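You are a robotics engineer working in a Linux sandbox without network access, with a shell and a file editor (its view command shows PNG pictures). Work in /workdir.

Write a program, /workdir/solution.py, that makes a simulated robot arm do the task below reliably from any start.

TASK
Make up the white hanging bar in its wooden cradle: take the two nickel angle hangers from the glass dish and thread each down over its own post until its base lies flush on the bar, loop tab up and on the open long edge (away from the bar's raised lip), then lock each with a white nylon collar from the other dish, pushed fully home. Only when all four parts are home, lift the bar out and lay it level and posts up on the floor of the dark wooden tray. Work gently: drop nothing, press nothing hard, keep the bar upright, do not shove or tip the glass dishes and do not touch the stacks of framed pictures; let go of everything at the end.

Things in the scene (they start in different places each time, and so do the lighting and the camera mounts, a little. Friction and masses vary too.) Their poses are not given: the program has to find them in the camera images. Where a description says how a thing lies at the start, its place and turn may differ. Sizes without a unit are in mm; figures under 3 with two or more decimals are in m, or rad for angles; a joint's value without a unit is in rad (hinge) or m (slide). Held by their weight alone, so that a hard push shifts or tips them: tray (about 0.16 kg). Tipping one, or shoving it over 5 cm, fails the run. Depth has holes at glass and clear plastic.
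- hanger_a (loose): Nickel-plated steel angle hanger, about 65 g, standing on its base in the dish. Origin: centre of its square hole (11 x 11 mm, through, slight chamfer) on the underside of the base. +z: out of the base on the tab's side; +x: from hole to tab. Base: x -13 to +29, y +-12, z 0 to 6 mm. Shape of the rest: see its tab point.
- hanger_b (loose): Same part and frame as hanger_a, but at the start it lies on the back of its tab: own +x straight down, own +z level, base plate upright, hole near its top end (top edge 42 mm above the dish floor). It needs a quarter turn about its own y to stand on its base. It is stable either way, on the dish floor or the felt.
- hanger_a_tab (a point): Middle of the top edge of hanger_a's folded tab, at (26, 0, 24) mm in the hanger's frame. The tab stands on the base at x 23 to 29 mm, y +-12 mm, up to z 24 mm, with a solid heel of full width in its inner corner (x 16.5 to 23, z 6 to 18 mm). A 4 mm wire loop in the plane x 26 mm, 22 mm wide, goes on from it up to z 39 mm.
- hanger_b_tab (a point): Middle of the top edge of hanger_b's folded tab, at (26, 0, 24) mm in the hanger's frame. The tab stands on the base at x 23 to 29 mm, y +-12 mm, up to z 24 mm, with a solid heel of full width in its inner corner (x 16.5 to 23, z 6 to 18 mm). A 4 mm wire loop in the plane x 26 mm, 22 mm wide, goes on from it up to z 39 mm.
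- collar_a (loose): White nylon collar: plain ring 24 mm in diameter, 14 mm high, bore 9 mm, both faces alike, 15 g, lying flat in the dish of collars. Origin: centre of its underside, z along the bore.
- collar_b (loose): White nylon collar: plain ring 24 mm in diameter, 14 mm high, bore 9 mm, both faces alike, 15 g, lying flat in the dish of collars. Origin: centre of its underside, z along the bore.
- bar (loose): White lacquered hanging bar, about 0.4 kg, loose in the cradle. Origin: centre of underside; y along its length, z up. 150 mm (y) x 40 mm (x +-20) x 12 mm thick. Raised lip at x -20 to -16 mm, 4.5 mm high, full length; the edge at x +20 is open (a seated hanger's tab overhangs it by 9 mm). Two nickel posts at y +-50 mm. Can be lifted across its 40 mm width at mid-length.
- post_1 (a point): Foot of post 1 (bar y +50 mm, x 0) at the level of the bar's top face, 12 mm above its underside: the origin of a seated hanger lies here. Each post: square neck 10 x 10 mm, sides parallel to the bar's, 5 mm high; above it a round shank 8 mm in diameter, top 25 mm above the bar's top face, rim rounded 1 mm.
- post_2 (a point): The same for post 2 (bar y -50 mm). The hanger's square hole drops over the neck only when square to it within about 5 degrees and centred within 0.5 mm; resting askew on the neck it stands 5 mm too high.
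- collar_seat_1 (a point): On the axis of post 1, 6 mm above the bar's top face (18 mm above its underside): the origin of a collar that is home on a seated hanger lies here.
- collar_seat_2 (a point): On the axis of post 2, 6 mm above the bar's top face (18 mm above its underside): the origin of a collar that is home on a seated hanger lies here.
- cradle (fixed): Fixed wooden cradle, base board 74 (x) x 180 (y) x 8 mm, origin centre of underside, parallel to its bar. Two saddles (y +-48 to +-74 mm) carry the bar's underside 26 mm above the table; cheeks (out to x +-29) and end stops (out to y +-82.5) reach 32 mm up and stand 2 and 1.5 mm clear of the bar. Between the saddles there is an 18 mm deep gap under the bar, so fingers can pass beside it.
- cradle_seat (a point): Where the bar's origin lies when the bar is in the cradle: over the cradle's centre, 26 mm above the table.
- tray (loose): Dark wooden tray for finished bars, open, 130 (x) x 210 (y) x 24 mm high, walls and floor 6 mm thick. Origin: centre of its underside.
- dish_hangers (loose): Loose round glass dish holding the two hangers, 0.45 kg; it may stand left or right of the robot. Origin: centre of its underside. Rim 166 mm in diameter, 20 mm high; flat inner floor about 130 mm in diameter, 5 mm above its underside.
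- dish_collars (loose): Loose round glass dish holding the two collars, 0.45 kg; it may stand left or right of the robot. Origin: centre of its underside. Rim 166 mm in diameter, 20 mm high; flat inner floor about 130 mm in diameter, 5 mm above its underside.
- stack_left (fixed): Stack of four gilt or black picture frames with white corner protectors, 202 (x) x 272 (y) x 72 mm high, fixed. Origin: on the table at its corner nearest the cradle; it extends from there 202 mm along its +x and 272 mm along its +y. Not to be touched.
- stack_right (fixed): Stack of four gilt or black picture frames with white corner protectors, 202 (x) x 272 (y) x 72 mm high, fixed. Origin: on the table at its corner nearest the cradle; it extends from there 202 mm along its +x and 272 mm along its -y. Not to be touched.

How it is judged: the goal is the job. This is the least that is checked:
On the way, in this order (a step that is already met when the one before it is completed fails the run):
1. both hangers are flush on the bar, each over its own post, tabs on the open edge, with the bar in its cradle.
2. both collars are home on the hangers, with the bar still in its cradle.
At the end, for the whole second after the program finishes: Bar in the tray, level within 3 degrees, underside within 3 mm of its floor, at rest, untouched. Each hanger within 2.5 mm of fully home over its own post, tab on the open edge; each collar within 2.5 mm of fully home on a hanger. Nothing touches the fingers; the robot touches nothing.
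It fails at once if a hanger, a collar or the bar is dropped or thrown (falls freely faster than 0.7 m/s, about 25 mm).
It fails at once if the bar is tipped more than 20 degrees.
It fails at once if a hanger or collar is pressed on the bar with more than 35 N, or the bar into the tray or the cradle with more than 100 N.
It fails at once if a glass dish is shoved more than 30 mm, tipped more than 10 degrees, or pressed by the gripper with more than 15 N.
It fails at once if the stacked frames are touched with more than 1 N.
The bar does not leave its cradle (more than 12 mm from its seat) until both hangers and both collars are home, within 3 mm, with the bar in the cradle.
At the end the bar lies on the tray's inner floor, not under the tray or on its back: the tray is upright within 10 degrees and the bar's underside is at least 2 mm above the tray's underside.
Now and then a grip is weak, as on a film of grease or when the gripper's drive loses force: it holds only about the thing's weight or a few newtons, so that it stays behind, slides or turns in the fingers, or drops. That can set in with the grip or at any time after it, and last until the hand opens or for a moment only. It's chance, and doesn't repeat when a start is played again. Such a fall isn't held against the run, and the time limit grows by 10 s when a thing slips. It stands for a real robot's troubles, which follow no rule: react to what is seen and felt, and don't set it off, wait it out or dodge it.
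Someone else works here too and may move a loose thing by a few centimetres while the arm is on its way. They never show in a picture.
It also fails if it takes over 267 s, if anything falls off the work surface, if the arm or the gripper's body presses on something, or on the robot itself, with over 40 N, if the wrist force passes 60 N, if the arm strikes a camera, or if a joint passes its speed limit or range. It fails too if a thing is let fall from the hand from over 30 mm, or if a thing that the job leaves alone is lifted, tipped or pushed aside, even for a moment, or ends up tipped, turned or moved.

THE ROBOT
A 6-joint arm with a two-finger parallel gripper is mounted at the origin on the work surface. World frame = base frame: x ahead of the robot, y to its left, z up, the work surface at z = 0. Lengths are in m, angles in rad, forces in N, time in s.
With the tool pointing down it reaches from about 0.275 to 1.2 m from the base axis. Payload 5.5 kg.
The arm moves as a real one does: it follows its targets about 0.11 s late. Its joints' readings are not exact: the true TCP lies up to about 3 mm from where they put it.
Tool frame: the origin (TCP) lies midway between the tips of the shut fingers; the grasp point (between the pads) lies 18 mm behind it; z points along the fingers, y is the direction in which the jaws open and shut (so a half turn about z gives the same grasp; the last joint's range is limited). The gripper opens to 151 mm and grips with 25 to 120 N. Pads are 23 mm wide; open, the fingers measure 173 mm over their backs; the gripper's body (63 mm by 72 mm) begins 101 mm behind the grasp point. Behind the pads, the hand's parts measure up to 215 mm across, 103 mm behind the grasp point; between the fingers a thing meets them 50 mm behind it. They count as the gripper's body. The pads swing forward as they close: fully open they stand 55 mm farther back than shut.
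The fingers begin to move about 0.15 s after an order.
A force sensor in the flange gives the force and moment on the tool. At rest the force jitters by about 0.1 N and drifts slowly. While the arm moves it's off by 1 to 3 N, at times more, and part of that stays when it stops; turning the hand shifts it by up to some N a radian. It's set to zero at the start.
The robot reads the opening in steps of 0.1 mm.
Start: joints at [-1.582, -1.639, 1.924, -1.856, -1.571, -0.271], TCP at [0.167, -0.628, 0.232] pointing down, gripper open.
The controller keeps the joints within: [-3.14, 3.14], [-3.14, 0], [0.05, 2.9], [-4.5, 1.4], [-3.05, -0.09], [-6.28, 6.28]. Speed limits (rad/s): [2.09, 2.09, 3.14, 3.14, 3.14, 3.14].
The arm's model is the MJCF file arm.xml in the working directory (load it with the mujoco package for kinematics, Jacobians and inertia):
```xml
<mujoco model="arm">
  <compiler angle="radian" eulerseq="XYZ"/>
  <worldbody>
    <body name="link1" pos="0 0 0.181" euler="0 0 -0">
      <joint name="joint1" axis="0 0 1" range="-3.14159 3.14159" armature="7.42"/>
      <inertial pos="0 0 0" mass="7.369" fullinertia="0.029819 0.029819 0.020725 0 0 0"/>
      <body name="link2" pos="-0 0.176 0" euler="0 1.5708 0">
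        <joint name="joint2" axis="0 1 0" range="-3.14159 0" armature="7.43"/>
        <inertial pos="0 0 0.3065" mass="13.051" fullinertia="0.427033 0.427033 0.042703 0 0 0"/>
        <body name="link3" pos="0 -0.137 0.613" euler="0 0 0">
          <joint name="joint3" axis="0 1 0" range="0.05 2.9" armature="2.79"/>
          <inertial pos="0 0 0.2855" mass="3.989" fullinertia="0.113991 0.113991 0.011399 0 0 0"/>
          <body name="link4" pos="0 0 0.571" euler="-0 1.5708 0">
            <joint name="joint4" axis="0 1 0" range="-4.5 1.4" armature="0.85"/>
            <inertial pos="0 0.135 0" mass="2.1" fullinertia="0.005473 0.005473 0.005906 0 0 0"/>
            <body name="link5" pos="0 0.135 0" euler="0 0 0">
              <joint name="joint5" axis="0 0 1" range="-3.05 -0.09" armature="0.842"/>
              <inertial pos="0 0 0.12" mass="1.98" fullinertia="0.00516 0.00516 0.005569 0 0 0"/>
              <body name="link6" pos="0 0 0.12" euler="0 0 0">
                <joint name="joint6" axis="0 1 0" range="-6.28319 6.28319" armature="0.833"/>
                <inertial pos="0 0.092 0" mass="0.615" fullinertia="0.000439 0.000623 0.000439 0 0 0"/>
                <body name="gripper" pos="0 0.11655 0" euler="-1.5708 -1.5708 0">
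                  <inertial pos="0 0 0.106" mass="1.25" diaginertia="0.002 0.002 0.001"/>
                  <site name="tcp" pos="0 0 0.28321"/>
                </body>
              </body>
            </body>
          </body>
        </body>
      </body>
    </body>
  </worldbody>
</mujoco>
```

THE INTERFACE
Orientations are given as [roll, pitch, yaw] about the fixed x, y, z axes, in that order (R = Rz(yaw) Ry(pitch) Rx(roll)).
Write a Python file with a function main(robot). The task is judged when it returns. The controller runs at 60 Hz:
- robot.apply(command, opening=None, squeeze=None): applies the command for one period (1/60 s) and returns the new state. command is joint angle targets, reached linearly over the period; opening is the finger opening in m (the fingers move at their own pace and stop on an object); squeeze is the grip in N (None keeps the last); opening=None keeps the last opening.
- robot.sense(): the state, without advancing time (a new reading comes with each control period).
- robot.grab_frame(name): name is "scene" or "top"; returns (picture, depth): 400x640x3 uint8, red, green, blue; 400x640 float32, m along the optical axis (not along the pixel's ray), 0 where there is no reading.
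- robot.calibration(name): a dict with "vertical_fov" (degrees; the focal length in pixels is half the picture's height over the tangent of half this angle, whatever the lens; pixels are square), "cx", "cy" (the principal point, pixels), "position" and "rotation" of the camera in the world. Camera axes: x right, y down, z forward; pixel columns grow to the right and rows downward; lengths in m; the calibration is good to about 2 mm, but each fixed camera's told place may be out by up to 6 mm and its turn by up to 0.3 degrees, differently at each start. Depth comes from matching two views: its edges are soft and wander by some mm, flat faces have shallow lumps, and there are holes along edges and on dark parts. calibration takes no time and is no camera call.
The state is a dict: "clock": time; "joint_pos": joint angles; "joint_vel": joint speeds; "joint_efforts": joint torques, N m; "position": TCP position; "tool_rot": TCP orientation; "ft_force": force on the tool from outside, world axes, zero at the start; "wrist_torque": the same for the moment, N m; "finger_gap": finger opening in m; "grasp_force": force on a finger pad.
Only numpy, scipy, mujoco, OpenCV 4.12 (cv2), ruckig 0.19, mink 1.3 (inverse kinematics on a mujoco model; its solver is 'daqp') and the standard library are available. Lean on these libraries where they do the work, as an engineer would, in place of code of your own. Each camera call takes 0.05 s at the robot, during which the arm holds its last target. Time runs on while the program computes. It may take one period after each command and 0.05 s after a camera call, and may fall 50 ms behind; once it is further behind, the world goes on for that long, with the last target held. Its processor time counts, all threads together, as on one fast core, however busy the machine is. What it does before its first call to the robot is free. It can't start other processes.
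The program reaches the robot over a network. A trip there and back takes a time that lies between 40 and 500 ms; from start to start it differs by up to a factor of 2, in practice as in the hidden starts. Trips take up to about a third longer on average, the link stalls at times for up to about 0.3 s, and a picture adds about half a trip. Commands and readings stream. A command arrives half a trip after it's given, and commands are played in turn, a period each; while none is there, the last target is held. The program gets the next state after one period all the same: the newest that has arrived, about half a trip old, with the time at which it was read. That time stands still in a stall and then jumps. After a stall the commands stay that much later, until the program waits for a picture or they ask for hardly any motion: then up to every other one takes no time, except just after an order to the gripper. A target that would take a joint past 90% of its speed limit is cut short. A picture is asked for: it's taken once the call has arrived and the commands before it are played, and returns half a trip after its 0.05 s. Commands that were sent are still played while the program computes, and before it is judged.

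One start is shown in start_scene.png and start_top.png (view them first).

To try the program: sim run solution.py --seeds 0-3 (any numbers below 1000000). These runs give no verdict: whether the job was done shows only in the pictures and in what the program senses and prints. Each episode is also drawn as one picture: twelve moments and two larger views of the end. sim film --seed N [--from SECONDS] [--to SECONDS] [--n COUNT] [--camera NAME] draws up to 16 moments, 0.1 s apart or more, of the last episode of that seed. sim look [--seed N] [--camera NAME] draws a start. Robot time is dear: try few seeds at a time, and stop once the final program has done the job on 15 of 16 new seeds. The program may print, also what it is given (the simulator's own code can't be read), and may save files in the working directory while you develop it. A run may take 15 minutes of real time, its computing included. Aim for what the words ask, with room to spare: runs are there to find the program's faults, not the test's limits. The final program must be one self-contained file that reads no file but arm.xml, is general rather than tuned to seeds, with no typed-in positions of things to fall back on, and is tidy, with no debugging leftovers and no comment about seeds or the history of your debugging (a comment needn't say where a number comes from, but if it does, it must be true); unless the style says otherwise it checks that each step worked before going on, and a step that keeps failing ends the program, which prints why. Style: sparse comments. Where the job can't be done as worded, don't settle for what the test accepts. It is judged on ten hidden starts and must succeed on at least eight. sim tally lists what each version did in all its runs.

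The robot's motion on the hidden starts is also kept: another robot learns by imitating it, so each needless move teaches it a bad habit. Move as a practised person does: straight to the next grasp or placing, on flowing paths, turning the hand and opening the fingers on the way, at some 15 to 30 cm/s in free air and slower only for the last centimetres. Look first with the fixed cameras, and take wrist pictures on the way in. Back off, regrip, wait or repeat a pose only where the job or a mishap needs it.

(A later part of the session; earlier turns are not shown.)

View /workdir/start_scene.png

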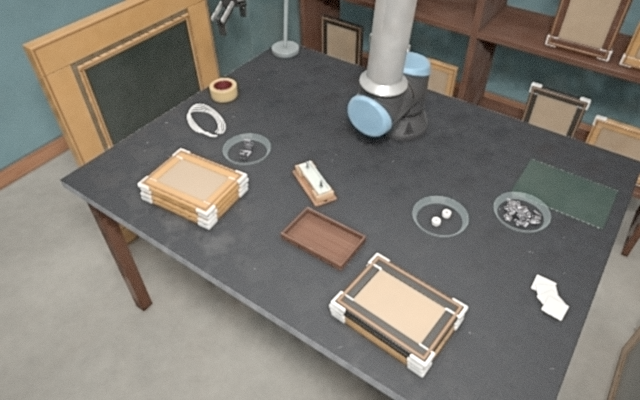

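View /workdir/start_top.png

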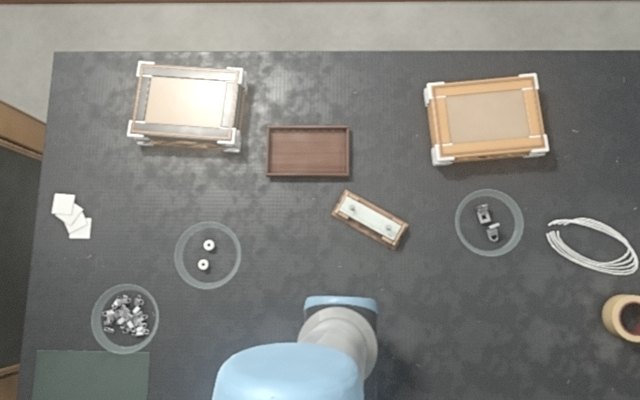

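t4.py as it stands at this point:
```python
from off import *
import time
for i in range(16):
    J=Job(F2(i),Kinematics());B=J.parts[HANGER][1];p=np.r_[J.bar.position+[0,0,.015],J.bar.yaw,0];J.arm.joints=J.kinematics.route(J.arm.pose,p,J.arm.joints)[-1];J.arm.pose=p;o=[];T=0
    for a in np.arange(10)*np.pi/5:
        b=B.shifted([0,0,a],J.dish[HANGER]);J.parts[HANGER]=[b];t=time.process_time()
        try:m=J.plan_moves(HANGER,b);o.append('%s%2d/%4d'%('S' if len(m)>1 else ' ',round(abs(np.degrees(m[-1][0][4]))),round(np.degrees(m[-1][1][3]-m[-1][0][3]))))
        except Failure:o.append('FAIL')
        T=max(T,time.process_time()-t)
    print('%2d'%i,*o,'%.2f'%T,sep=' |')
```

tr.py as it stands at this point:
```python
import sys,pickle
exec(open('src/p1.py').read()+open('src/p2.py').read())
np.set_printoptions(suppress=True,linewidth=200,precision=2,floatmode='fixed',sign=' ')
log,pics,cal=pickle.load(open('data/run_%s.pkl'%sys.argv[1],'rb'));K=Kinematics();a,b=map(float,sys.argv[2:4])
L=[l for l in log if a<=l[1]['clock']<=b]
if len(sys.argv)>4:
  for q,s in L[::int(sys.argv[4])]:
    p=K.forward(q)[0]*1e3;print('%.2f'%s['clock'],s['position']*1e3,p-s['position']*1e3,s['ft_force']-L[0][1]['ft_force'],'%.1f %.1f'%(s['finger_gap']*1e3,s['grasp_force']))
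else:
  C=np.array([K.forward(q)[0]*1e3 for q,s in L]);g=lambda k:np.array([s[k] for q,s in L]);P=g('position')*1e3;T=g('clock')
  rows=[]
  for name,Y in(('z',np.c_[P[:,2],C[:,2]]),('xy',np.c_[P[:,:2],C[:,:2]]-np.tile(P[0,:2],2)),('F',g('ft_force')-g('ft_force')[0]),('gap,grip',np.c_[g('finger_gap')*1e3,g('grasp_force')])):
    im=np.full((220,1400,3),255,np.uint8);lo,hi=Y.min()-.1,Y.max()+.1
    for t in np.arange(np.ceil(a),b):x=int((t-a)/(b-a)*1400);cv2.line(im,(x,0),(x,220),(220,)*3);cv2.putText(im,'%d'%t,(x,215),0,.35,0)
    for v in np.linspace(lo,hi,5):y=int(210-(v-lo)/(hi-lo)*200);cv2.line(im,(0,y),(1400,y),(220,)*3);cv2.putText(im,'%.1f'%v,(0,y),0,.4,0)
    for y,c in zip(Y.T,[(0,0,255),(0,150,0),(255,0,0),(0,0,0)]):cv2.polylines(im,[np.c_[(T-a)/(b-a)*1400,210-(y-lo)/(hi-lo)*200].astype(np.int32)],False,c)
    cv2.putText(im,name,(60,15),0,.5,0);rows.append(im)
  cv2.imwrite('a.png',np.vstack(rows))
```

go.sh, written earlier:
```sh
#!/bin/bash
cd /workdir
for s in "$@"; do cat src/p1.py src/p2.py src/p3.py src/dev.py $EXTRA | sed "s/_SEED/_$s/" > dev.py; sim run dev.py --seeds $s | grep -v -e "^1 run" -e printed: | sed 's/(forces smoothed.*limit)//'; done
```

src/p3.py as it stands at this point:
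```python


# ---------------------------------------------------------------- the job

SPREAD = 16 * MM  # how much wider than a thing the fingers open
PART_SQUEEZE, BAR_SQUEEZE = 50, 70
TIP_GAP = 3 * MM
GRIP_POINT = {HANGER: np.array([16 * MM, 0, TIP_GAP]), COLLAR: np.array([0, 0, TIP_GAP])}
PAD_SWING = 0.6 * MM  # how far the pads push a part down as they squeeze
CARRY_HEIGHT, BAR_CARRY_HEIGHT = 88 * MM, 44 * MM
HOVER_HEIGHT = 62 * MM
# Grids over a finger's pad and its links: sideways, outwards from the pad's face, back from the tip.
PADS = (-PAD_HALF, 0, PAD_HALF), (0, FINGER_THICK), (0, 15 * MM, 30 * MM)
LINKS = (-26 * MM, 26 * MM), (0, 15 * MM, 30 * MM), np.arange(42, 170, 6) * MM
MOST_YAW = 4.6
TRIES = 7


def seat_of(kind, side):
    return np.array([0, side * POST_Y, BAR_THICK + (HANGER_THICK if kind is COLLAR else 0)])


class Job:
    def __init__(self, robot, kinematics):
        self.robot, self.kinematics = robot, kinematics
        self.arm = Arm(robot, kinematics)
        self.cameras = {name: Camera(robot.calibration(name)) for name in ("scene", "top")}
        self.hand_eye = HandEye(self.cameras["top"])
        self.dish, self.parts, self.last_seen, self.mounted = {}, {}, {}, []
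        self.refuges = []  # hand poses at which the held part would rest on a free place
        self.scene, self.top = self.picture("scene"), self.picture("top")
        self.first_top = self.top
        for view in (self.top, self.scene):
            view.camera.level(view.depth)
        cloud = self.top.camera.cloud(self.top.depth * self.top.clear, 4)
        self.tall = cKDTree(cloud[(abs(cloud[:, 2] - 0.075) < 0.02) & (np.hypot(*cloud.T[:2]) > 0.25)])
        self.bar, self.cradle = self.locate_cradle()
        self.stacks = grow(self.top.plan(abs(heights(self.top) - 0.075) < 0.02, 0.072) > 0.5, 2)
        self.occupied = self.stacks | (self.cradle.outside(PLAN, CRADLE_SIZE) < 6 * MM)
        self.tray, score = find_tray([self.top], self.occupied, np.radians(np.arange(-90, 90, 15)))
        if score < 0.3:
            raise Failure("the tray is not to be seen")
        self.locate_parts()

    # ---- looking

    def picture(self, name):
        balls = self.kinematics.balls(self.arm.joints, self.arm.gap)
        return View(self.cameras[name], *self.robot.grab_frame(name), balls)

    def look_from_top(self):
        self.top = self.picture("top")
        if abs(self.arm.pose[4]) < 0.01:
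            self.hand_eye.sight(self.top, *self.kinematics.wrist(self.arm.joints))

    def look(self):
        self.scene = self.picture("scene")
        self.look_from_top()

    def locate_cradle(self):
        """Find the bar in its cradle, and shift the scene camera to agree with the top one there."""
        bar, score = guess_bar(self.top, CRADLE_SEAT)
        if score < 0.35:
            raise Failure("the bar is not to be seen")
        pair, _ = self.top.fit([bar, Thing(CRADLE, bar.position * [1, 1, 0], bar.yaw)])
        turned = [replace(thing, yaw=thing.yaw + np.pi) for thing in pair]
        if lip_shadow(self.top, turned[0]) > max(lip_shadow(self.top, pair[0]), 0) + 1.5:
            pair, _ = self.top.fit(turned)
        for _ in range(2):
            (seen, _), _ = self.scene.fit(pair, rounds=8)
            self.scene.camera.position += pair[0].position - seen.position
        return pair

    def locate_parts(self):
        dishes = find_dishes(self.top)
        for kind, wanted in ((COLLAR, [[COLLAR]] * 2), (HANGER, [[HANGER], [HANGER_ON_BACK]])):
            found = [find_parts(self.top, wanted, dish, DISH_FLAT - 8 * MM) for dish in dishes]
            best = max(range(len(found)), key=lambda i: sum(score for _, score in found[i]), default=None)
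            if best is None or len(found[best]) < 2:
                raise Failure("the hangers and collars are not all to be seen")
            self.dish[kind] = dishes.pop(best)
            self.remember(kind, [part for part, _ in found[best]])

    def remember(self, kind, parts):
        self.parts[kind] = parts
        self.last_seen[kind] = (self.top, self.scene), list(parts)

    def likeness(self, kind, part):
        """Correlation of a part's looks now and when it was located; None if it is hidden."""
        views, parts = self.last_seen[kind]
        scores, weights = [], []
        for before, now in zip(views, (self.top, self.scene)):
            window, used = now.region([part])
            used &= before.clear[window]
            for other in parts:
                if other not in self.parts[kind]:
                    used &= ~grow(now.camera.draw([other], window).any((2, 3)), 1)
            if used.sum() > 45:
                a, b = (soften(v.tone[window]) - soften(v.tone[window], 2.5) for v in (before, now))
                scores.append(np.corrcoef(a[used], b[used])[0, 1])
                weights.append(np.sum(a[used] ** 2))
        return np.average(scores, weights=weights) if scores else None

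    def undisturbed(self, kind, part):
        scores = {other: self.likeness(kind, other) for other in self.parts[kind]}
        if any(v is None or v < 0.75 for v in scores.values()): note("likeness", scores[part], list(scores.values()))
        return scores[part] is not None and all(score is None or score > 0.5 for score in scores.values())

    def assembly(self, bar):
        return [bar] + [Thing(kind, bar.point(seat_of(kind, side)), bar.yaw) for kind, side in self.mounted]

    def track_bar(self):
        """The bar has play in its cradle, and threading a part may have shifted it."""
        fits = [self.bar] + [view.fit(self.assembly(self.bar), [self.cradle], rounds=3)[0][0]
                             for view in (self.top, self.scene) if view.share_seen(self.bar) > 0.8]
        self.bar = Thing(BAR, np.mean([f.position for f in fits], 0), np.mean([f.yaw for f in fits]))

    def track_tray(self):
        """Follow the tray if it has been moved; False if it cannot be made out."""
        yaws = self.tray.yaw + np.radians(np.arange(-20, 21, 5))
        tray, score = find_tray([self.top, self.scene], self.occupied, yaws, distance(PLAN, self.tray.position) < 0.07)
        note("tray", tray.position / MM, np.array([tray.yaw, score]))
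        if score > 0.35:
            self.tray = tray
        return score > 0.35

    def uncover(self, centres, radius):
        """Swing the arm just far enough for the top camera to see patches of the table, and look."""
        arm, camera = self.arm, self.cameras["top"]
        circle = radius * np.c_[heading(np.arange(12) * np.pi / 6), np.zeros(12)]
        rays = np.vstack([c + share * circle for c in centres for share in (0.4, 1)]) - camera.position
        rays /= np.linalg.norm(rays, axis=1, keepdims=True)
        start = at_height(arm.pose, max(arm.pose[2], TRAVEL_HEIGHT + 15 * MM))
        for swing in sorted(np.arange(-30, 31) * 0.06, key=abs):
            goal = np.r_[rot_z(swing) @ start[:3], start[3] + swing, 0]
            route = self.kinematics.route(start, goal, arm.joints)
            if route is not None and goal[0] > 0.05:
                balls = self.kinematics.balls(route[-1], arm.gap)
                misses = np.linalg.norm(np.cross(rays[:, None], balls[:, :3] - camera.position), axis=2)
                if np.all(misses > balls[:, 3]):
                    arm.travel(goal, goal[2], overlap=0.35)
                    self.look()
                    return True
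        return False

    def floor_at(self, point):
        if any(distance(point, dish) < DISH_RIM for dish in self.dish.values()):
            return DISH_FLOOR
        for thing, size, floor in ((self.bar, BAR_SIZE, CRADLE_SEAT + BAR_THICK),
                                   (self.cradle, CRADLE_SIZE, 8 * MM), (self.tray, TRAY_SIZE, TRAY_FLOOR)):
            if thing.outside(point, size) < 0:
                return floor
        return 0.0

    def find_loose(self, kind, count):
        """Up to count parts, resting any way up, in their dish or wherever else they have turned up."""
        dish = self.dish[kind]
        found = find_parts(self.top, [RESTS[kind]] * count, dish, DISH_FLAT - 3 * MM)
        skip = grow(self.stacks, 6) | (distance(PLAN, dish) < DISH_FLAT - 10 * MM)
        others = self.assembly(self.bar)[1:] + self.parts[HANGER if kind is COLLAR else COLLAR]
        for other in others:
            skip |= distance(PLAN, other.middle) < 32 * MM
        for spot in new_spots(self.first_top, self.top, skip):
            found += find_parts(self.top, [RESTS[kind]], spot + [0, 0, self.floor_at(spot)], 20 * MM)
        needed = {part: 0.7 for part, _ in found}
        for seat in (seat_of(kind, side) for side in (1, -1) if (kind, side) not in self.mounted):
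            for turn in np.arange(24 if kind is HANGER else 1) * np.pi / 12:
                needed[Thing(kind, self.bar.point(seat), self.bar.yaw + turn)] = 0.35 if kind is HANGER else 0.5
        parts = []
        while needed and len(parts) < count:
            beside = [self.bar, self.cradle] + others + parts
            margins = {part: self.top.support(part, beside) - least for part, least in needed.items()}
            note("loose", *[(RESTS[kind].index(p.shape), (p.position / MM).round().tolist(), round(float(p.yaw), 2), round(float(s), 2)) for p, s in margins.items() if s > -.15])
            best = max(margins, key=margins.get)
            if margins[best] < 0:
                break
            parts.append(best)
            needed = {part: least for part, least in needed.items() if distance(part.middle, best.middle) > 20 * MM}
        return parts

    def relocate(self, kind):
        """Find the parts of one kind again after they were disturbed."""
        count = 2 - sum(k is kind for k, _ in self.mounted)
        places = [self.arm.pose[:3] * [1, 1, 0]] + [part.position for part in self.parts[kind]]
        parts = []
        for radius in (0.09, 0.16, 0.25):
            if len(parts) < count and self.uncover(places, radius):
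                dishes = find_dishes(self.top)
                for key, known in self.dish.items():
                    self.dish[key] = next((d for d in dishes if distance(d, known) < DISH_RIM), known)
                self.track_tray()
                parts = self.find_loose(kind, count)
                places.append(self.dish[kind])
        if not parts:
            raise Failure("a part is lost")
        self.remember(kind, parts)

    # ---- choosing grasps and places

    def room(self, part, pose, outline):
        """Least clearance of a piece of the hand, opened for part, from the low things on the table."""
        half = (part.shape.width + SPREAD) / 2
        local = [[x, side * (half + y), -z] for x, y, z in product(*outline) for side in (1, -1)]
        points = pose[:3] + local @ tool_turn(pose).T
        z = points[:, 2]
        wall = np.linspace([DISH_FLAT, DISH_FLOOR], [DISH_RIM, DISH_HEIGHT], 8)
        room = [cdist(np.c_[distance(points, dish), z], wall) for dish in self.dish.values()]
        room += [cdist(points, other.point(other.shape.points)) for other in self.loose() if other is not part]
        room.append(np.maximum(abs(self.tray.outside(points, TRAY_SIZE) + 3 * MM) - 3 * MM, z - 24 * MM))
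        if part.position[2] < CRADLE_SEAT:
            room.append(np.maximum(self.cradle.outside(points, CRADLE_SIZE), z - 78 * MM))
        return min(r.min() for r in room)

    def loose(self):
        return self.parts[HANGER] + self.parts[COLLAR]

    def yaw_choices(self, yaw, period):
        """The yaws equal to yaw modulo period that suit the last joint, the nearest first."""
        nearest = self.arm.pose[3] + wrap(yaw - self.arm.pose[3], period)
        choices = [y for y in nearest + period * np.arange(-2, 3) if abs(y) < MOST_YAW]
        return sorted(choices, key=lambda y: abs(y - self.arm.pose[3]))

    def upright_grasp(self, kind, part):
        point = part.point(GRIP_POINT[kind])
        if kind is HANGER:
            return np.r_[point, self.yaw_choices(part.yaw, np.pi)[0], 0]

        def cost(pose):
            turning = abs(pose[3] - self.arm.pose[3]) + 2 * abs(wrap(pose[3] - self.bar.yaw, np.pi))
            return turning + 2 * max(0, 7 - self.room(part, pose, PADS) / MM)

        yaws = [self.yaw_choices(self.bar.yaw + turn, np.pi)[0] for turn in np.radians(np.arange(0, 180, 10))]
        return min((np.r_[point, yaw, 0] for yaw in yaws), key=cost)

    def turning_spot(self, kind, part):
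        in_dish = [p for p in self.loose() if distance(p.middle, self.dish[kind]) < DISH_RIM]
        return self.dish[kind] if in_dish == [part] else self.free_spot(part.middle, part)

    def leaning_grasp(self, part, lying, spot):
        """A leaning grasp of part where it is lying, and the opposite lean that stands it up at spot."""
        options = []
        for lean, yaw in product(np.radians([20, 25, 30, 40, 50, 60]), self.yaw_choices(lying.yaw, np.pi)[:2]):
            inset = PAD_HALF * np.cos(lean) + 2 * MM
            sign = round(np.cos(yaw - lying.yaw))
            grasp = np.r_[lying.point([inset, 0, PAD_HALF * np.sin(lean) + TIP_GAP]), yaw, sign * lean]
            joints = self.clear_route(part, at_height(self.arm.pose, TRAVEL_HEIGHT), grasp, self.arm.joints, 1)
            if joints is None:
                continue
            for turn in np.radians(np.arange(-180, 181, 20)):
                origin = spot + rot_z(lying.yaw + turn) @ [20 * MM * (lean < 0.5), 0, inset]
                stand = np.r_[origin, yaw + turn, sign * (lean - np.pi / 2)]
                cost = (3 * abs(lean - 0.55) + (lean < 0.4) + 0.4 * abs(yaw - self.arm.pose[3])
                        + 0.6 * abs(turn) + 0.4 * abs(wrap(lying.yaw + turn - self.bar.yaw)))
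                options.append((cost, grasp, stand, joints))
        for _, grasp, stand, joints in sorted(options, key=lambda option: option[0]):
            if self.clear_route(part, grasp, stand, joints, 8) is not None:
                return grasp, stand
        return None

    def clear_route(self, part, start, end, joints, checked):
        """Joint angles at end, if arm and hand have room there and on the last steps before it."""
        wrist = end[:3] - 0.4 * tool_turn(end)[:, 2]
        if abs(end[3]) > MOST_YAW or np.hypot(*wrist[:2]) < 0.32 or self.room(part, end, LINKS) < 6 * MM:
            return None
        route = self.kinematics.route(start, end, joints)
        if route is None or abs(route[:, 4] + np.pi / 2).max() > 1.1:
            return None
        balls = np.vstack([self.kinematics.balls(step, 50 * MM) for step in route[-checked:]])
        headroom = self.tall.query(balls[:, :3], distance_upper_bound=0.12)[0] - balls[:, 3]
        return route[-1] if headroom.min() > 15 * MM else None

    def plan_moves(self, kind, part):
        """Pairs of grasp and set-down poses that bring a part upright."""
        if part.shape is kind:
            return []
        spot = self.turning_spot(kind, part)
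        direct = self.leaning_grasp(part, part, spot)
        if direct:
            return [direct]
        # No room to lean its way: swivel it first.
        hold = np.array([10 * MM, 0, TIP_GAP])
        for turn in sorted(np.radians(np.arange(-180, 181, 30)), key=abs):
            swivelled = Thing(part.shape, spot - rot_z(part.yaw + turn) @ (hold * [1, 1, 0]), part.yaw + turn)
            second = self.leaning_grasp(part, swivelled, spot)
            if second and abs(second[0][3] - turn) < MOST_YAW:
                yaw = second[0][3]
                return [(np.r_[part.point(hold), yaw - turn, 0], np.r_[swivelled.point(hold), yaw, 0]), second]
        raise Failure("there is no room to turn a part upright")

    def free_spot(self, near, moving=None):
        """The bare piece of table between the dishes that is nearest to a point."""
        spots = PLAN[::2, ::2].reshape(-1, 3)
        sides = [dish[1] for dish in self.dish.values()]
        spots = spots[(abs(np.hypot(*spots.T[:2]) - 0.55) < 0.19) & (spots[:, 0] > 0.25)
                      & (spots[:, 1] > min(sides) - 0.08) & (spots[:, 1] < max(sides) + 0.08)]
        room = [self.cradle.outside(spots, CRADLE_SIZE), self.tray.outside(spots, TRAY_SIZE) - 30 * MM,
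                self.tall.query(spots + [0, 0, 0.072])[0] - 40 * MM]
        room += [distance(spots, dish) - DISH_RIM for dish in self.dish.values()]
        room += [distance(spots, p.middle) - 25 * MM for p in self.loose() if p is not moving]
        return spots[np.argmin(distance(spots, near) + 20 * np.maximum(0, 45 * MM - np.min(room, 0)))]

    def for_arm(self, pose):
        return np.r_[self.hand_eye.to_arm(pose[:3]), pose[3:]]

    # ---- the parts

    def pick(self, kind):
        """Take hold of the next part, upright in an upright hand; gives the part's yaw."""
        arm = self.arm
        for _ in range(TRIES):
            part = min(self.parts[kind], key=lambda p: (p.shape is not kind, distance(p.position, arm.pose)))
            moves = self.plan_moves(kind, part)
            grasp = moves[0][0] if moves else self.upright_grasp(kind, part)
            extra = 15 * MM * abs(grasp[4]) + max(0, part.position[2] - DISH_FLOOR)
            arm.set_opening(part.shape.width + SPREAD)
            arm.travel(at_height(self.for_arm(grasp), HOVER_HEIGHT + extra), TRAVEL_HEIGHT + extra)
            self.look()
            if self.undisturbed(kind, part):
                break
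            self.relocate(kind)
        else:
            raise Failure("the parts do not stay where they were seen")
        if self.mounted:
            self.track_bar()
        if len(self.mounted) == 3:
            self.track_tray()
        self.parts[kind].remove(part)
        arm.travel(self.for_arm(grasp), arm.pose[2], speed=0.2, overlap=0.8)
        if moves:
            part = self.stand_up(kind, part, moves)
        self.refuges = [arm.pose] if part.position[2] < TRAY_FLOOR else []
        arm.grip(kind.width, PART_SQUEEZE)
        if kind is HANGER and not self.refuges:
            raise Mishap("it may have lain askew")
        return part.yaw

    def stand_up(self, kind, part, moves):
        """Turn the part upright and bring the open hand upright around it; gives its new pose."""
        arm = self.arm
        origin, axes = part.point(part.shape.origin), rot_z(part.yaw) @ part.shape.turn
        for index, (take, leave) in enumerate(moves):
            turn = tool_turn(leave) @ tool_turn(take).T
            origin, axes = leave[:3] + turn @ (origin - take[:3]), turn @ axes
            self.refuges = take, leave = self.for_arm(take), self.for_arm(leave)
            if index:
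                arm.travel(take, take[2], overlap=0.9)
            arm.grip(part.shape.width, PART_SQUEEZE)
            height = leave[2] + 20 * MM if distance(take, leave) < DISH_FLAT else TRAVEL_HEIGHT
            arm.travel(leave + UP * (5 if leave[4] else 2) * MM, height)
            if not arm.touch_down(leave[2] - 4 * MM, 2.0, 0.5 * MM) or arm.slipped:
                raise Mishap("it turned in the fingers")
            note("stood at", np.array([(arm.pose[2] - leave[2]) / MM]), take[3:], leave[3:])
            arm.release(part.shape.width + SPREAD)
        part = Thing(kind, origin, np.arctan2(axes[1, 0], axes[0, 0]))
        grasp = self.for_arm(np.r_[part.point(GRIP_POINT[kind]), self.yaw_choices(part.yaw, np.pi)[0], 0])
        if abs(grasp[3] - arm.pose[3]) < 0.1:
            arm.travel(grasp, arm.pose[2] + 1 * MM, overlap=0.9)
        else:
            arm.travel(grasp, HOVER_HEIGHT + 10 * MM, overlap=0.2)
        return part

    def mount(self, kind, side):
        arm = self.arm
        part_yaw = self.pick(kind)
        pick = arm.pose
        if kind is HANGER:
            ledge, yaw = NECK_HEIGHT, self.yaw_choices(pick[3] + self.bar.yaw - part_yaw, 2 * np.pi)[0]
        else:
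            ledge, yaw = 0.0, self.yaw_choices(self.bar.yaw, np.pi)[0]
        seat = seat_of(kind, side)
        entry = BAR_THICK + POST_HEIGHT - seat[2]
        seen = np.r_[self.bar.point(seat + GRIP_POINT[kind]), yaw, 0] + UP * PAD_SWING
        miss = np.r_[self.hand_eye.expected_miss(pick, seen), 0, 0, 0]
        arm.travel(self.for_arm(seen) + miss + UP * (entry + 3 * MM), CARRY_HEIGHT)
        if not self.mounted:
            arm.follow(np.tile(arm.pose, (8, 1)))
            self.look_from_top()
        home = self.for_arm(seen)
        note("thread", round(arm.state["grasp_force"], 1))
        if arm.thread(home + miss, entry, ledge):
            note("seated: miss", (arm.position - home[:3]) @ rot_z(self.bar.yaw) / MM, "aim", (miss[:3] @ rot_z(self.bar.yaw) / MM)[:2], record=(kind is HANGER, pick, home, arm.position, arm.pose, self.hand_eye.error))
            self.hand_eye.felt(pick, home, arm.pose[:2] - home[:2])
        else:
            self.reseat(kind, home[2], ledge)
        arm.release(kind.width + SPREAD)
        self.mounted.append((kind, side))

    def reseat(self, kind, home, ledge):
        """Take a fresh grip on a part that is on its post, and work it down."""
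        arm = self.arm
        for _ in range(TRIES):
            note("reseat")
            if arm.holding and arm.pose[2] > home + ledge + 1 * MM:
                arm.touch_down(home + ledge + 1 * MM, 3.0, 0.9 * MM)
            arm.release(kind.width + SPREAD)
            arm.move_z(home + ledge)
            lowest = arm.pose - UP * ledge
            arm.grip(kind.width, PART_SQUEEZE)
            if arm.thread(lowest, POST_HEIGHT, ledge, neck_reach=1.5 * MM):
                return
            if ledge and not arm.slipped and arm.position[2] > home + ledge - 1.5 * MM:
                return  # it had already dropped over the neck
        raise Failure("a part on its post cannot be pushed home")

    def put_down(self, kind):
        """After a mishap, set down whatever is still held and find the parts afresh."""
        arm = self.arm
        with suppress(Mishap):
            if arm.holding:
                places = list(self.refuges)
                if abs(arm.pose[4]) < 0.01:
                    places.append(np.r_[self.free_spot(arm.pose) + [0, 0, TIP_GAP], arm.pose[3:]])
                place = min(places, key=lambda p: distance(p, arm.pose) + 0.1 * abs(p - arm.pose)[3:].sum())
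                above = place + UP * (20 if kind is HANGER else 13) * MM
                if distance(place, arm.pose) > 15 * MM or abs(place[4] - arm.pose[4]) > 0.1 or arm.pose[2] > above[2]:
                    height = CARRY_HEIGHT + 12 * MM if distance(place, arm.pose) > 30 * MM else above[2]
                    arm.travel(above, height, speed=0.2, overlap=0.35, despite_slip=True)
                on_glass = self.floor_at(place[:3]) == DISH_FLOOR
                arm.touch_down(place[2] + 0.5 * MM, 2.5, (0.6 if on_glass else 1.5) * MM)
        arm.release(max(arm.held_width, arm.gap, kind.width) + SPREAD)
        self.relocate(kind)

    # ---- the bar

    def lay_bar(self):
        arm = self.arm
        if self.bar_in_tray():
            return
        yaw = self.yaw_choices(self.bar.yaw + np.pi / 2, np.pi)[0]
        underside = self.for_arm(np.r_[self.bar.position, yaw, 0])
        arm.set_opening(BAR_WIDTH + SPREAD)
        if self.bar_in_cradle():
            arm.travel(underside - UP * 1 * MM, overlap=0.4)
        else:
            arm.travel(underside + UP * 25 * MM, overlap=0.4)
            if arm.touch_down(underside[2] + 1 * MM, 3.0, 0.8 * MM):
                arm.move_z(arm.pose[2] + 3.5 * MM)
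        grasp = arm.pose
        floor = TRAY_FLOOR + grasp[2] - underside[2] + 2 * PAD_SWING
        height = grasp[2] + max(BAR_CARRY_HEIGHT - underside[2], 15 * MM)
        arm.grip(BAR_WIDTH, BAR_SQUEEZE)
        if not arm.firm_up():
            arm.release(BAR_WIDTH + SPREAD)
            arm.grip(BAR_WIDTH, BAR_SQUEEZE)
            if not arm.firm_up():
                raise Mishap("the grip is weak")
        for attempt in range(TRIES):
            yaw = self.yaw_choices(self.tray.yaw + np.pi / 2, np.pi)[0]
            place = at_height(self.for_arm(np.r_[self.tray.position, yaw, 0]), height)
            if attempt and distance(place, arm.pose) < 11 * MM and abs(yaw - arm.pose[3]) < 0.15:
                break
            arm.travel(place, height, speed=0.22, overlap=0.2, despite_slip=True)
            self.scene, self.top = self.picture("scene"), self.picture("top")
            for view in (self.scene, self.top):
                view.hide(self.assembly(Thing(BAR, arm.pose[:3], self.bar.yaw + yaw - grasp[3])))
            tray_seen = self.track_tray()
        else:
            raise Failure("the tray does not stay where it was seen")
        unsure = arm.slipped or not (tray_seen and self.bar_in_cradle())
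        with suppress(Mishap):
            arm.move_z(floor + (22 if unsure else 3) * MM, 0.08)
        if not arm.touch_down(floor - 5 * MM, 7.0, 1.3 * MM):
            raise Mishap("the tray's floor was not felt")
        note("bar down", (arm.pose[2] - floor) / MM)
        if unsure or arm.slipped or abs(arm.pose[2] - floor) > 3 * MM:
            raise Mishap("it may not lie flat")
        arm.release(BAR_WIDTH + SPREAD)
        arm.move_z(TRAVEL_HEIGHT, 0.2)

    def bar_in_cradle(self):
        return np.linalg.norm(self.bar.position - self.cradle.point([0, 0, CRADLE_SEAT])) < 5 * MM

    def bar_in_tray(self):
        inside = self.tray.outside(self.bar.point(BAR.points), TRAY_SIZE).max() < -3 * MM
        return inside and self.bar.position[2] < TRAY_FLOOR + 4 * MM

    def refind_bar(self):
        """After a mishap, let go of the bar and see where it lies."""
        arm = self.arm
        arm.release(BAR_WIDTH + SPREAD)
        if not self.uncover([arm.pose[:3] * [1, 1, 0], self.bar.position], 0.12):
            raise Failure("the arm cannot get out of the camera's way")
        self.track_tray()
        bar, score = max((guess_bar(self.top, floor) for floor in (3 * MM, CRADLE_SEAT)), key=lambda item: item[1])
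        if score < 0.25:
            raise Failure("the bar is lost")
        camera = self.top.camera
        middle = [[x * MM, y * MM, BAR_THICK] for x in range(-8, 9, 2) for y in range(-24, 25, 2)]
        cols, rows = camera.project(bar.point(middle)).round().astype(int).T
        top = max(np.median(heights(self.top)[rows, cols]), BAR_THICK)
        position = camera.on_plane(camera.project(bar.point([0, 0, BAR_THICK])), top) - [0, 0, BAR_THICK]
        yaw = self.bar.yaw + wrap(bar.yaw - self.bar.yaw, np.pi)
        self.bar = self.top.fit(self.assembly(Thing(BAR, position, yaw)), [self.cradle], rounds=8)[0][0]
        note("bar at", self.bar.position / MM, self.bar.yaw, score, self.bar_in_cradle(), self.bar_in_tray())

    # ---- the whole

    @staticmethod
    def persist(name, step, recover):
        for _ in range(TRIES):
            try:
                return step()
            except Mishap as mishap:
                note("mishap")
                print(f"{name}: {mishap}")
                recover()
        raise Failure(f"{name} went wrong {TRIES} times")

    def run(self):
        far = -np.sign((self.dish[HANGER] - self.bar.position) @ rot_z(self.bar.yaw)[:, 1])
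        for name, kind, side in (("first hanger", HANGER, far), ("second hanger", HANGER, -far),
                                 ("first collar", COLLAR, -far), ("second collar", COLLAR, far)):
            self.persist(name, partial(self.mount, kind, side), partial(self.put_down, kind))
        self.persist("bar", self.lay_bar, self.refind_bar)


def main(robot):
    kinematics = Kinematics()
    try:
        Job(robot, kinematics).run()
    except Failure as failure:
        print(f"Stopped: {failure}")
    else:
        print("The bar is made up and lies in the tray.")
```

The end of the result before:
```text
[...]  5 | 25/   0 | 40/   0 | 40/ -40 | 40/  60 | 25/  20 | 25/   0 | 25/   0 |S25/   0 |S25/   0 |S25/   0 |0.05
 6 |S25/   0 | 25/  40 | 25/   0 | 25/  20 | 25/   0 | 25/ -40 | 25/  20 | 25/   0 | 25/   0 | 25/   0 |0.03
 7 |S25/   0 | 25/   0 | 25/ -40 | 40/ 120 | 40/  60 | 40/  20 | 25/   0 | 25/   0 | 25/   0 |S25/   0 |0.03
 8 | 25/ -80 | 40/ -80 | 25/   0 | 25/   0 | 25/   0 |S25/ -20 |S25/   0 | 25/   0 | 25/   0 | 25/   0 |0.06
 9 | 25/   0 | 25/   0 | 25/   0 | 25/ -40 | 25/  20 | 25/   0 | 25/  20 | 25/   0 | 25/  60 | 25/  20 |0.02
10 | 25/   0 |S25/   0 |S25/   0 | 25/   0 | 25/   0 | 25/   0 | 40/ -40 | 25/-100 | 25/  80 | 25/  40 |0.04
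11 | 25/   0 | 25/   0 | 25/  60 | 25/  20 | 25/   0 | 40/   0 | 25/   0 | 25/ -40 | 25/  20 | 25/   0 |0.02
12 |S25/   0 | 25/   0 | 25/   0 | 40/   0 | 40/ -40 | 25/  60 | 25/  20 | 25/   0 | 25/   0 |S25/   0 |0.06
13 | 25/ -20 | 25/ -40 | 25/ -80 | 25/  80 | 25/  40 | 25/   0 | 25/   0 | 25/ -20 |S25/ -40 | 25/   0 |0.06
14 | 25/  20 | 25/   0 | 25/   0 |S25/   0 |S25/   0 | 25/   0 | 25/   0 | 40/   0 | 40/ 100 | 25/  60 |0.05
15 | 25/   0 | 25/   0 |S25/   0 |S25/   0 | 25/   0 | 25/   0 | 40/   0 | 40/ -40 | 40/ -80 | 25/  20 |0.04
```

```bash
cd /workdir; sed -i 's/20 \* MM \* (lean < 0.5), 0, inset/20 * MM * (lean < 0.6), 0, inset/' src/p3.py; OMP_NUM_THREADS=1 python t4.py | head -3; ./go.sh 11 12 13 15 16 17
```

```text
 0 | 30/   0 | 30/   0 |S25/ -40 |S30/   0 | 30/   0 | 30/   0 | 30/   0 | 30/ -40 | 30/ -80 | 30/  20 |0.09
 1 | 30/   0 | 30/   0 |S30/   0 |S30/   0 | 30/   0 | 30/   0 | 30/   0 | 30/ -40 | 30/  60 | 30/  20 |0.07
 2 | 40/   0 | 40/   0 |S40/   0 |S30/   0 |S30/   0 | 30/   0 | 30/   0 | 30/ -40 | 30/ -80 | 40/  20 |0.06
seed 11: ran (78.11 s, 2.27 s of it while the program computed)
  peaks : {'wrist_N': 14.17, 'joint_speed': 0.63}
    9.5 thread 50.8
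    12.5   stuck 5.0
    15.6 seated: miss [-0.68  0.23  0.09] aim [0. 0.]
    24.5 stood at [1.06] [-1.   -0.52] [-1.    1.05]
    27.0 WEAK 8.350636521354318
    27.2 mishap
    second hanger: it slipped in the fingers
    37.2 tray [716. -32.   0.] [0.17 1.17]
    37.2 loose (0, [526.0, 258.0, 5.0], 2.2, 0.21) (3, [424.0, -659.0, 0.0], 2.51, 0.02) (0, [556.0, -1.0, 38.0], 4.74, -0.07)
    43.9 thread 50.6
    47.1   stuck 4.9
    49.1 seated: miss [-0.12 -0.34  0.02] aim [-0.89  0.24]
    55.3 thread 50.8
    56.6   stuck 18.9
    58.8 seated: miss [ 0.2  -0.    0.32] aim [-0.06  0.04]
    61.2 tray [716. -32.   0.] [0.17 1.16]
    65.0 thread 50.6
    68.3 seated: miss [ 0.12 -0.08  0.23] aim [-0.07  0.16]
    72.8 tray [716. -28.   0.] [0.17 0.69]
    75.4 bar down 0.17784871439777486
    The bar is made up and lies in the tray.
seed 11 drawn, picture: /workdir/pics/film_42_11.png
seed 12: stopped at 143.57 s: the program stopped with an error, or used up its computing time (143.57 s, 6.73 s of it while the program computed)
  peaks : {'wrist_N': 16.4, 'joint_speed': 0.63}
    Traceback (most recent call last):
      File "/workdir/dev.py", line 1327, in main
        finally:_pk.dump((_r.log,_r.pics,{n:robot.calibration(n) for n in('top','scene')}),open('data/run_12.pkl','wb'))
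                ~~~~~~~~^^^^^^^^^^^^^^^^^^^^^^^^^^^^^^^^^^^^^^^^^^^^^^^^^^^^^^^^^^^^^^^^^^^^^^^^^^^^^^^^^^^^^^^^^^^^^^^^
    OSError: [Errno 27] File too large
    5.6 WEAK 13.711151772877201
    5.8 mishap
    first hanger: it slipped in the fingers
    14.9 tray [628.  60.   0.] [0.09 1.16]
    14.9 loose (0, [469.0, -224.0, 5.0], 5.61, 0.15) (1, [440.0, -215.0, 5.0], 2.78, 0.15) (1, [227.0, 113.0, -0.0], 5.03, -0.11) (2, [386.0, -183.0, 5.0], 2.77, -0.1) (0, [418.0, 6.0, 38.0], 1.58, -0.14) (0, [418.0, 6.0, 38.0], 1.84, -0.15)
    14.9 loose (1, [440.0, -215.0, 5.0], 2.78, 0.16) (1, [227.0, 113.0, -0.0], 5.03, -0.11) (2, [386.0, -183.0, 5.0], 2.77, -0.1) (0, [418.0, 6.0, 38.0], 1.58, -0.14) (0, [418.0, 6.0, 38.0], 1.84, -0.15)
    19.4 WEAK 12.619426731253043
    19.6 mishap
    first hanger: it slipped in the fingers
    27.7 tray [628.  60.   0.] [0.09 1.16]
    27.7 loose (0, [469.0, -224.0, 5.0], 5.61, 0.14) (1, [440.0, -215.0, 5.0], 2.78, 0.14) (0, [234.0, 91.0, 0.0], 1.92, -0.09) (3, [374.0, -190.0, 5.0], 5.81, -0.08) (0, [418.0, 6.0, 38.0], 1.58, -0.14) (0, [418.0, 6.0, 38.0], 1.84, -0.14)
    27.7 loose (0, [469.0, -224.0, 5.0], 5.61, 0.15) (0, [234.0, 91.0, 0.0], 1.92, -0.09) (3, [374.0, -190.0, 5.0], 5.81, -0.08) (0, [418.0, 6.0, 38.0], 1.58, -0.14) (0, [418.0, 6.0, 38.0], 1.84, -0.14)
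    34.6 thread 50.7
    39.1 seated: miss [ 0.18 -0.03  0.01] aim [0. 0.]
    43.4 SHIFTED 55.14613629056839
    43.6 mishap
    second hanger: it slipped in the fingers
    51.7 tray [628.  60.   0.] [0.09 1.16]
    51.7 loose (1, [441.0, -216.0, 5.0], 2.79, 0.16) (0, [418.0, 6.0, 38.0], 1.58, -0.15) (0, [418.0, 6.0, 38.0], 1.84, -0.13) (0, [418.0, 6.0, 38.0], 4.72, -0.13)
    55.7 SHIFTED 55.1809703320032
    55.9 mishap
    second hanger: it slipped in the fingers
    63.8 tray [628.  60.   0.] [0.09 1.16]
    63.8 loose (1, [441.0, -216.0, 5.0], 2.79, 0.17) (0, [418.0, 6.0, 38.0], 4.72, -0.13)
    67.8 SHIFTED 55.195137101691216
    68.0 mishap
    second hanger: it slipped in the fingers
    76.1 tray [628.  60.   0.] [0.09 1.16]
    76.1 loose (1, [442.0, -216.0, 5.0], 2.8, 0.17) (0, [419.0, 6.0, 38.0], 4.72, -0.15)
    81.0 SHIFTED 53.50011853734031
    81.2 mishap
    second hanger: it slipped in the fingers
    84.6 tray [628.  60.   0.] [0.09 1.16]
    84.6 loose (1, [462.0, -210.0, 5.0], 3.34, 0.21)
    92.8 stood at [0.68] [ 0.19 -0.44] [0.19 1.13]
    96.7 WEAK 25.641970890574157
    96.9 mishap
    second hanger: it slipped in the fingers
    104.1 tray [628.  60.   0.] [0.09 1.16]
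    104.1 loose (3, [391.0, -160.0, 5.0], 5.44, -0.06) (0, [428.0, -77.0, 0.0], 5.71, 0.18) (0, [428.0, -77.0, 0.0], 5.71, 0.18) (0, [222.0, 116.0, 0.0], 4.9, -0.07) (0, [419.0, 6.0, 38.0], 1.58, -0.15) (0, [419.0, 6.0, 38.0], 1.84, -0.14) (0, [419.0, 6.0, 38.0], 4.72, -0.14)
    110.5 thread 52.0
    113.6   stuck 5.0
    116.0 seated: miss [0.37 0.87 0.1 ] aim [-0.  0.]
    122.3 thread 50.6
    125.1 seated: miss [0.18 0.42 0.2 ] aim [0.09 0.5 ]
    127.6 tray [628.  60.   0.] [0.09 1.16]
    131.7 thread 50.6
    134.9 seated: miss [0.16 0.37 0.21] aim [0.03 0.41]
    139.7 tray [632.  56.   0.] [0.09 0.63]
    142.3 bar down 0.17426300198039243
    The bar is made up and lies in the tray.
seed 12 drawn, picture: /workdir/pics/film_43_12.png
seed 13: ran (58.03 s, 1.24 s of it while the program computed)
  peaks : {'wrist_N': 16.61, 'joint_speed': 0.63}; upsets: ['tray was moved 32 mm at 3.6 s']
    7.8 thread 50.9
    10.6   stuck 4.9
    12.4 seated: miss [ 0.94 -0.21  0.08] aim [0. 0.]
    20.8 stood at [1.38] [-2.39  0.52] [-2.73 -1.05]
    25.5 thread 50.9
    29.7 seated: miss [ 0.5  -0.31  0.08] aim [ 0.09 -0.27]
    35.9 thread 50.6
    38.8 seated: miss [ 0.14 -0.28  0.18] aim [-0.02 -0.27]
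    41.4 tray [676.  -8.   0.] [-0.09  1.13]
    45.3 thread 50.6
    48.1 seated: miss [ 0.28 -0.17  0.22] aim [ 0.01 -0.25]
    52.8 tray [676.  -4.   0.] [-0.09  0.59]
    55.4 bar down 0.2723629301658904
    The bar is made up and lies in the tray.
seed 13 drawn, picture: /workdir/pics/film_44_13.png
seed 15: ran (63.19 s, 1.17 s of it while the program computed)
  peaks : {'wrist_N': 14.82, 'joint_speed': 0.63}
    9.6 thread 50.6
    13.9 seated: miss [ 0.35 -0.15  0.19] aim [0. 0.]
    22.7 stood at [0.5] [-1.15 -0.52] [-1.15  1.05]
    27.1 thread 51.2
    28.2   stuck 25.0
    31.6   stuck 4.9
    33.4 seated: miss [ 3.13 -0.26  0.12] aim [0. 0.]
    36.1 likeness 0.9865781252596417 [np.float64(0.9865781252596417), np.float64(0.6904629009042461)]
    40.4 thread 50.6
    43.3 seated: miss [ 0.99 -0.25  0.19] aim [ 0.75 -0.18]
    46.0 tray [684.  64.   0.] [-0.09  1.15]
    49.8 thread 50.6
    52.8 seated: miss [ 1.13 -0.45  0.2 ] aim [ 0.71 -0.27]
    57.8 tray [684.  64.   0.] [-0.09  0.62]
    60.5 bar down 0.22629043863034437
    The bar is made up and lies in the tray.
seed 15 drawn, picture: /workdir/pics/film_45_15.png
seed 16: ran (58.09 s, 1.25 s of it while the program computed)
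  peaks : {'wrist_N': 15.49, 'joint_speed': 0.63}; upsets: ['tray was moved 20 mm at 6.4 s']
    7.6 thread 50.9
    10.7   stuck 4.8
    12.5 seated: miss [ 0.83 -0.13 -0.06] aim [0. 0.]
    15.4 likeness 0.666132068863741 [np.float64(0.666132068863741)]
    20.9 stood at [2.52] [ 0.63 -0.52] [1.33 1.05]
    25.4 thread 50.3
    29.3 seated: miss [ 0.2  -0.23 -0.05] aim [-0.   -0.19]
    35.3 thread 50.6
    38.4 seated: miss [ 0.24 -0.21  0.23] aim [ 0.05 -0.19]
    40.7 tray [732.  48.   0.] [0.17 1.16]
    44.5 thread 50.8
    47.5 seated: miss [ 0.18 -0.12  0.32] aim [ 0.06 -0.16]
    52.8 tray [736.  48.   0.] [0.17 0.69]
    55.5 bar down 0.17642048814188807
    The bar is made up and lies in the tray.
seed 16 drawn, picture: /workdir/pics/film_46_16.png
seed 17: ran (68.4 s, 1.98 s of it while the program computed)
  peaks : {'wrist_N': 39.33, 'joint_speed': 0.63}
    9.6 thread 50.6
    13.1 seated: miss [ 0.18 -0.03 -0.09] aim [0. 0.]
    15.4 likeness 0.5905577527724525 [np.float64(0.5905577527724525)]
    18.9 stood at [0.58] [-2.43  0.  ] [-2.43  0.  ]
    22.8 WEAK 12.686001006513834
    23.0 mishap
    second hanger: it slipped in the fingers
    28.1 tray [608. -56.   0.] [-0.09  1.12]
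    28.1 loose (0, [491.0, 252.0, 5.0], 4.52, 0.2) (0, [364.0, -556.0, 0.0], 4.03, -0.14) (2, [445.0, 180.0, 5.0], 1.2, -0.09) (0, [459.0, 36.0, 38.0], 3.85, -0.13)
    34.3 thread 52.1
    37.9 seated: miss [ 0.29  0.01 -0.06] aim [-0.  0.]
    44.1 thread 50.6
    45.1   stuck 19.0
    47.7 seated: miss [ 0.2  -0.82  0.24] aim [-0.  0.]
    50.0 tray [608. -56.   0.] [-0.09  1.12]
    53.8 thread 50.6
    54.7   stuck 19.1
    58.6 seated: miss [-1.47 -0.97  0.18] aim [ 0.11 -0.23]
    63.2 tray [616. -52.   0.] [-0.09  0.62]
    65.8 bar down -0.46829622597554726
    The bar is made up and lies in the tray.
seed 17 drawn, picture: /workdir/pics/film_47_17.png
```

```bash
cd /workdir; python tr.py 17 15 29;python tr.py 17 22.4 25.3 4
```

View /workdir/a.png

```text
22.41 [ 494.84  235.87   37.32] [-0.09 -2.12  0.11] [ 0.00  0.00  0.00] 19.0 52.8
22.48 [ 494.75  235.11   37.32] [-0.07 -2.10  0.10] [ 0.68  0.26 -0.09] 19.0 52.8
22.53 [ 494.68  234.45   37.33] [-0.06 -2.18  0.09] [ 0.81 -0.57  0.80] 19.0 52.8
22.61 [ 494.58  233.60   37.35] [-0.03 -2.06  0.07] [ 0.93  0.46 -1.33] 19.0 52.8
22.67 [ 494.51  232.93   37.36] [-0.01 -2.01  0.06] [-0.03  0.46 -1.15] 19.0 52.8
22.74 [ 494.40  232.09   37.37] [ 0.05 -1.63  0.02] [ 0.22  0.19 -0.84] 19.0 52.8
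22.80 [ 494.29  231.47   37.32] [ 0.14 -1.31 -0.87] [-0.07  0.34 -1.11] 22.9 11.7
22.87 [ 494.14  230.88   37.19] [ 0.27 -0.84 -3.00] [-0.96  0.30 -2.52] 23.7 2.6
22.94 [ 494.05  230.44   36.85] [ 0.37 -0.43 -4.32] [-0.87 -0.02 -2.32] 17.7 52.0
23.01 [ 494.09  230.25   35.77] [ 0.32 -0.25 -3.53] [-0.01 -0.27 -2.04] 17.7 52.0
23.07 [ 494.09  230.14   34.13] [ 0.32 -0.13 -1.89] [-0.44 -0.54 -1.53] 17.7 52.0
23.10 [ 494.11  230.09   33.29] [ 0.31 -0.08 -1.05] [-1.00 -0.28 -1.63] 17.7 52.0
23.21 [ 494.23  230.01   32.16] [ 0.18  0.00  0.08] [-0.20 -1.49 -0.80] 17.7 52.0
23.27 [ 494.33  230.01   32.14] [ 0.09 -0.00 -0.30] [-0.01 -1.01 -1.26] 17.7 52.0
23.32 [ 494.37  230.02   32.16] [ 0.04 -0.01 -0.61] [-0.14 -1.24 -1.02] 17.7 52.0
23.41 [ 494.42  230.03   31.91] [-0.01 -0.02 -0.47] [ 0.14 -0.70 -1.21] 17.7 52.0
23.47 [ 494.40  230.01   31.65] [ 0.02 -0.00 -0.57] [ 0.25 -1.12 -0.96] 17.7 52.0
23.54 [ 494.40  230.01   31.42] [ 0.01 -0.00 -0.49] [-0.32 -1.02 -1.09] 17.7 52.0
23.61 [ 494.41  230.01   31.16] [ 0.01 -0.00 -0.54] [ 0.29 -1.18 -1.07] 17.7 52.0
23.68 [ 494.40  230.01   30.94] [ 0.01  0.00 -0.49] [ 0.26 -1.45 -0.73] 17.7 52.0
23.74 [ 494.41  230.01   30.70] [ 0.01 -0.00 -0.54] [ 0.35 -1.43 -1.00] 17.7 52.0
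23.80 [ 494.40  230.01   30.49] [ 0.01  0.00 -0.54] [ 0.03 -1.30 -1.26] 17.7 52.0
23.87 [ 494.40  230.01   30.25] [ 0.01 -0.00 -0.57] [-0.23 -1.61 -1.12] 17.7 52.0
23.94 [ 494.40  230.01   29.99] [ 0.01 -0.00 -0.51] [-0.16 -1.37 -1.16] 17.7 52.0
24.00 [ 494.40  230.01   29.78] [ 0.01  0.00 -0.57] [-0.36 -1.26 -0.92] 17.7 52.0
24.06 [ 494.40  230.01   29.58] [ 0.01  0.00 -0.60] [-0.16 -1.19 -0.93] 17.7 52.0
24.13 [ 494.40  230.01   29.31] [ 0.01 -0.00 -0.57] [-0.23 -1.26 -0.71] 17.7 52.0
24.21 [ 494.40  230.01   29.05] [ 0.01  0.00 -0.54] [-0.17 -1.58 -0.58] 17.7 52.0
24.27 [ 494.40  230.01   28.84] [ 0.01  0.00 -0.54] [-0.16 -1.64 -0.50] 17.7 52.0
24.33 [ 494.40  230.01   28.60] [ 0.01 -0.00 -0.57] [-0.36 -1.23 -0.48] 17.7 52.0
24.41 [ 494.40  230.01   28.34] [ 0.01 -0.00 -0.54] [-0.25 -1.46 -0.44] 17.7 52.0
24.47 [ 494.41  230.01   28.13] [ 0.01 -0.00 -0.57] [-0.30 -1.59 -0.85] 17.7 52.0
24.54 [ 494.40  230.01   27.86] [ 0.01 -0.00 -0.51] [-0.40 -1.20 -0.80] 17.7 52.0
24.60 [ 494.40  230.01   27.65] [ 0.01  0.00 -0.54] [-0.04 -1.16 -0.34] 17.7 52.0
24.68 [ 494.41  230.01   27.38] [ 0.01 -0.00 -0.54] [ 0.15 -1.23 -0.65] 17.7 52.0
24.73 [ 494.41  230.01   27.18] [ 0.01 -0.00 -0.57] [ 0.07 -0.93 -0.31] 17.7 52.0
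24.81 [ 494.40  230.01   26.91] [ 0.01  0.00 -0.51] [ 0.52 -0.86 -0.44] 17.7 52.0
24.87 [ 494.41  230.01   26.71] [ 0.01  0.00 -0.52] [ 0.38 -1.13 -0.26] 17.7 52.0
24.93 [ 494.41  230.01   26.49] [ 0.00  0.00 -0.54] [ 0.07 -0.72  0.06] 17.7 52.1
25.01 [ 494.42  230.00   26.25] [-0.01  0.01 -0.55] [ 0.43 -0.90 -0.56] 17.7 52.5
25.07 [ 494.42  230.01   26.01] [-0.00  0.00 -0.51] [ 0.19 -0.49 -0.06] 17.7 52.1
25.13 [ 494.42  230.00   25.81] [-0.00  0.00 -0.55] [ 0.44 -0.74  0.03] 17.7 52.0
25.21 [ 494.42  230.01   25.57] [-0.01  0.00 -0.54] [ 0.24 -1.02  0.11] 17.7 51.8
25.27 [ 494.42  230.00   25.36] [-0.01  0.01 -0.55] [ 0.33 -0.82  0.62] 17.7 51.7
```

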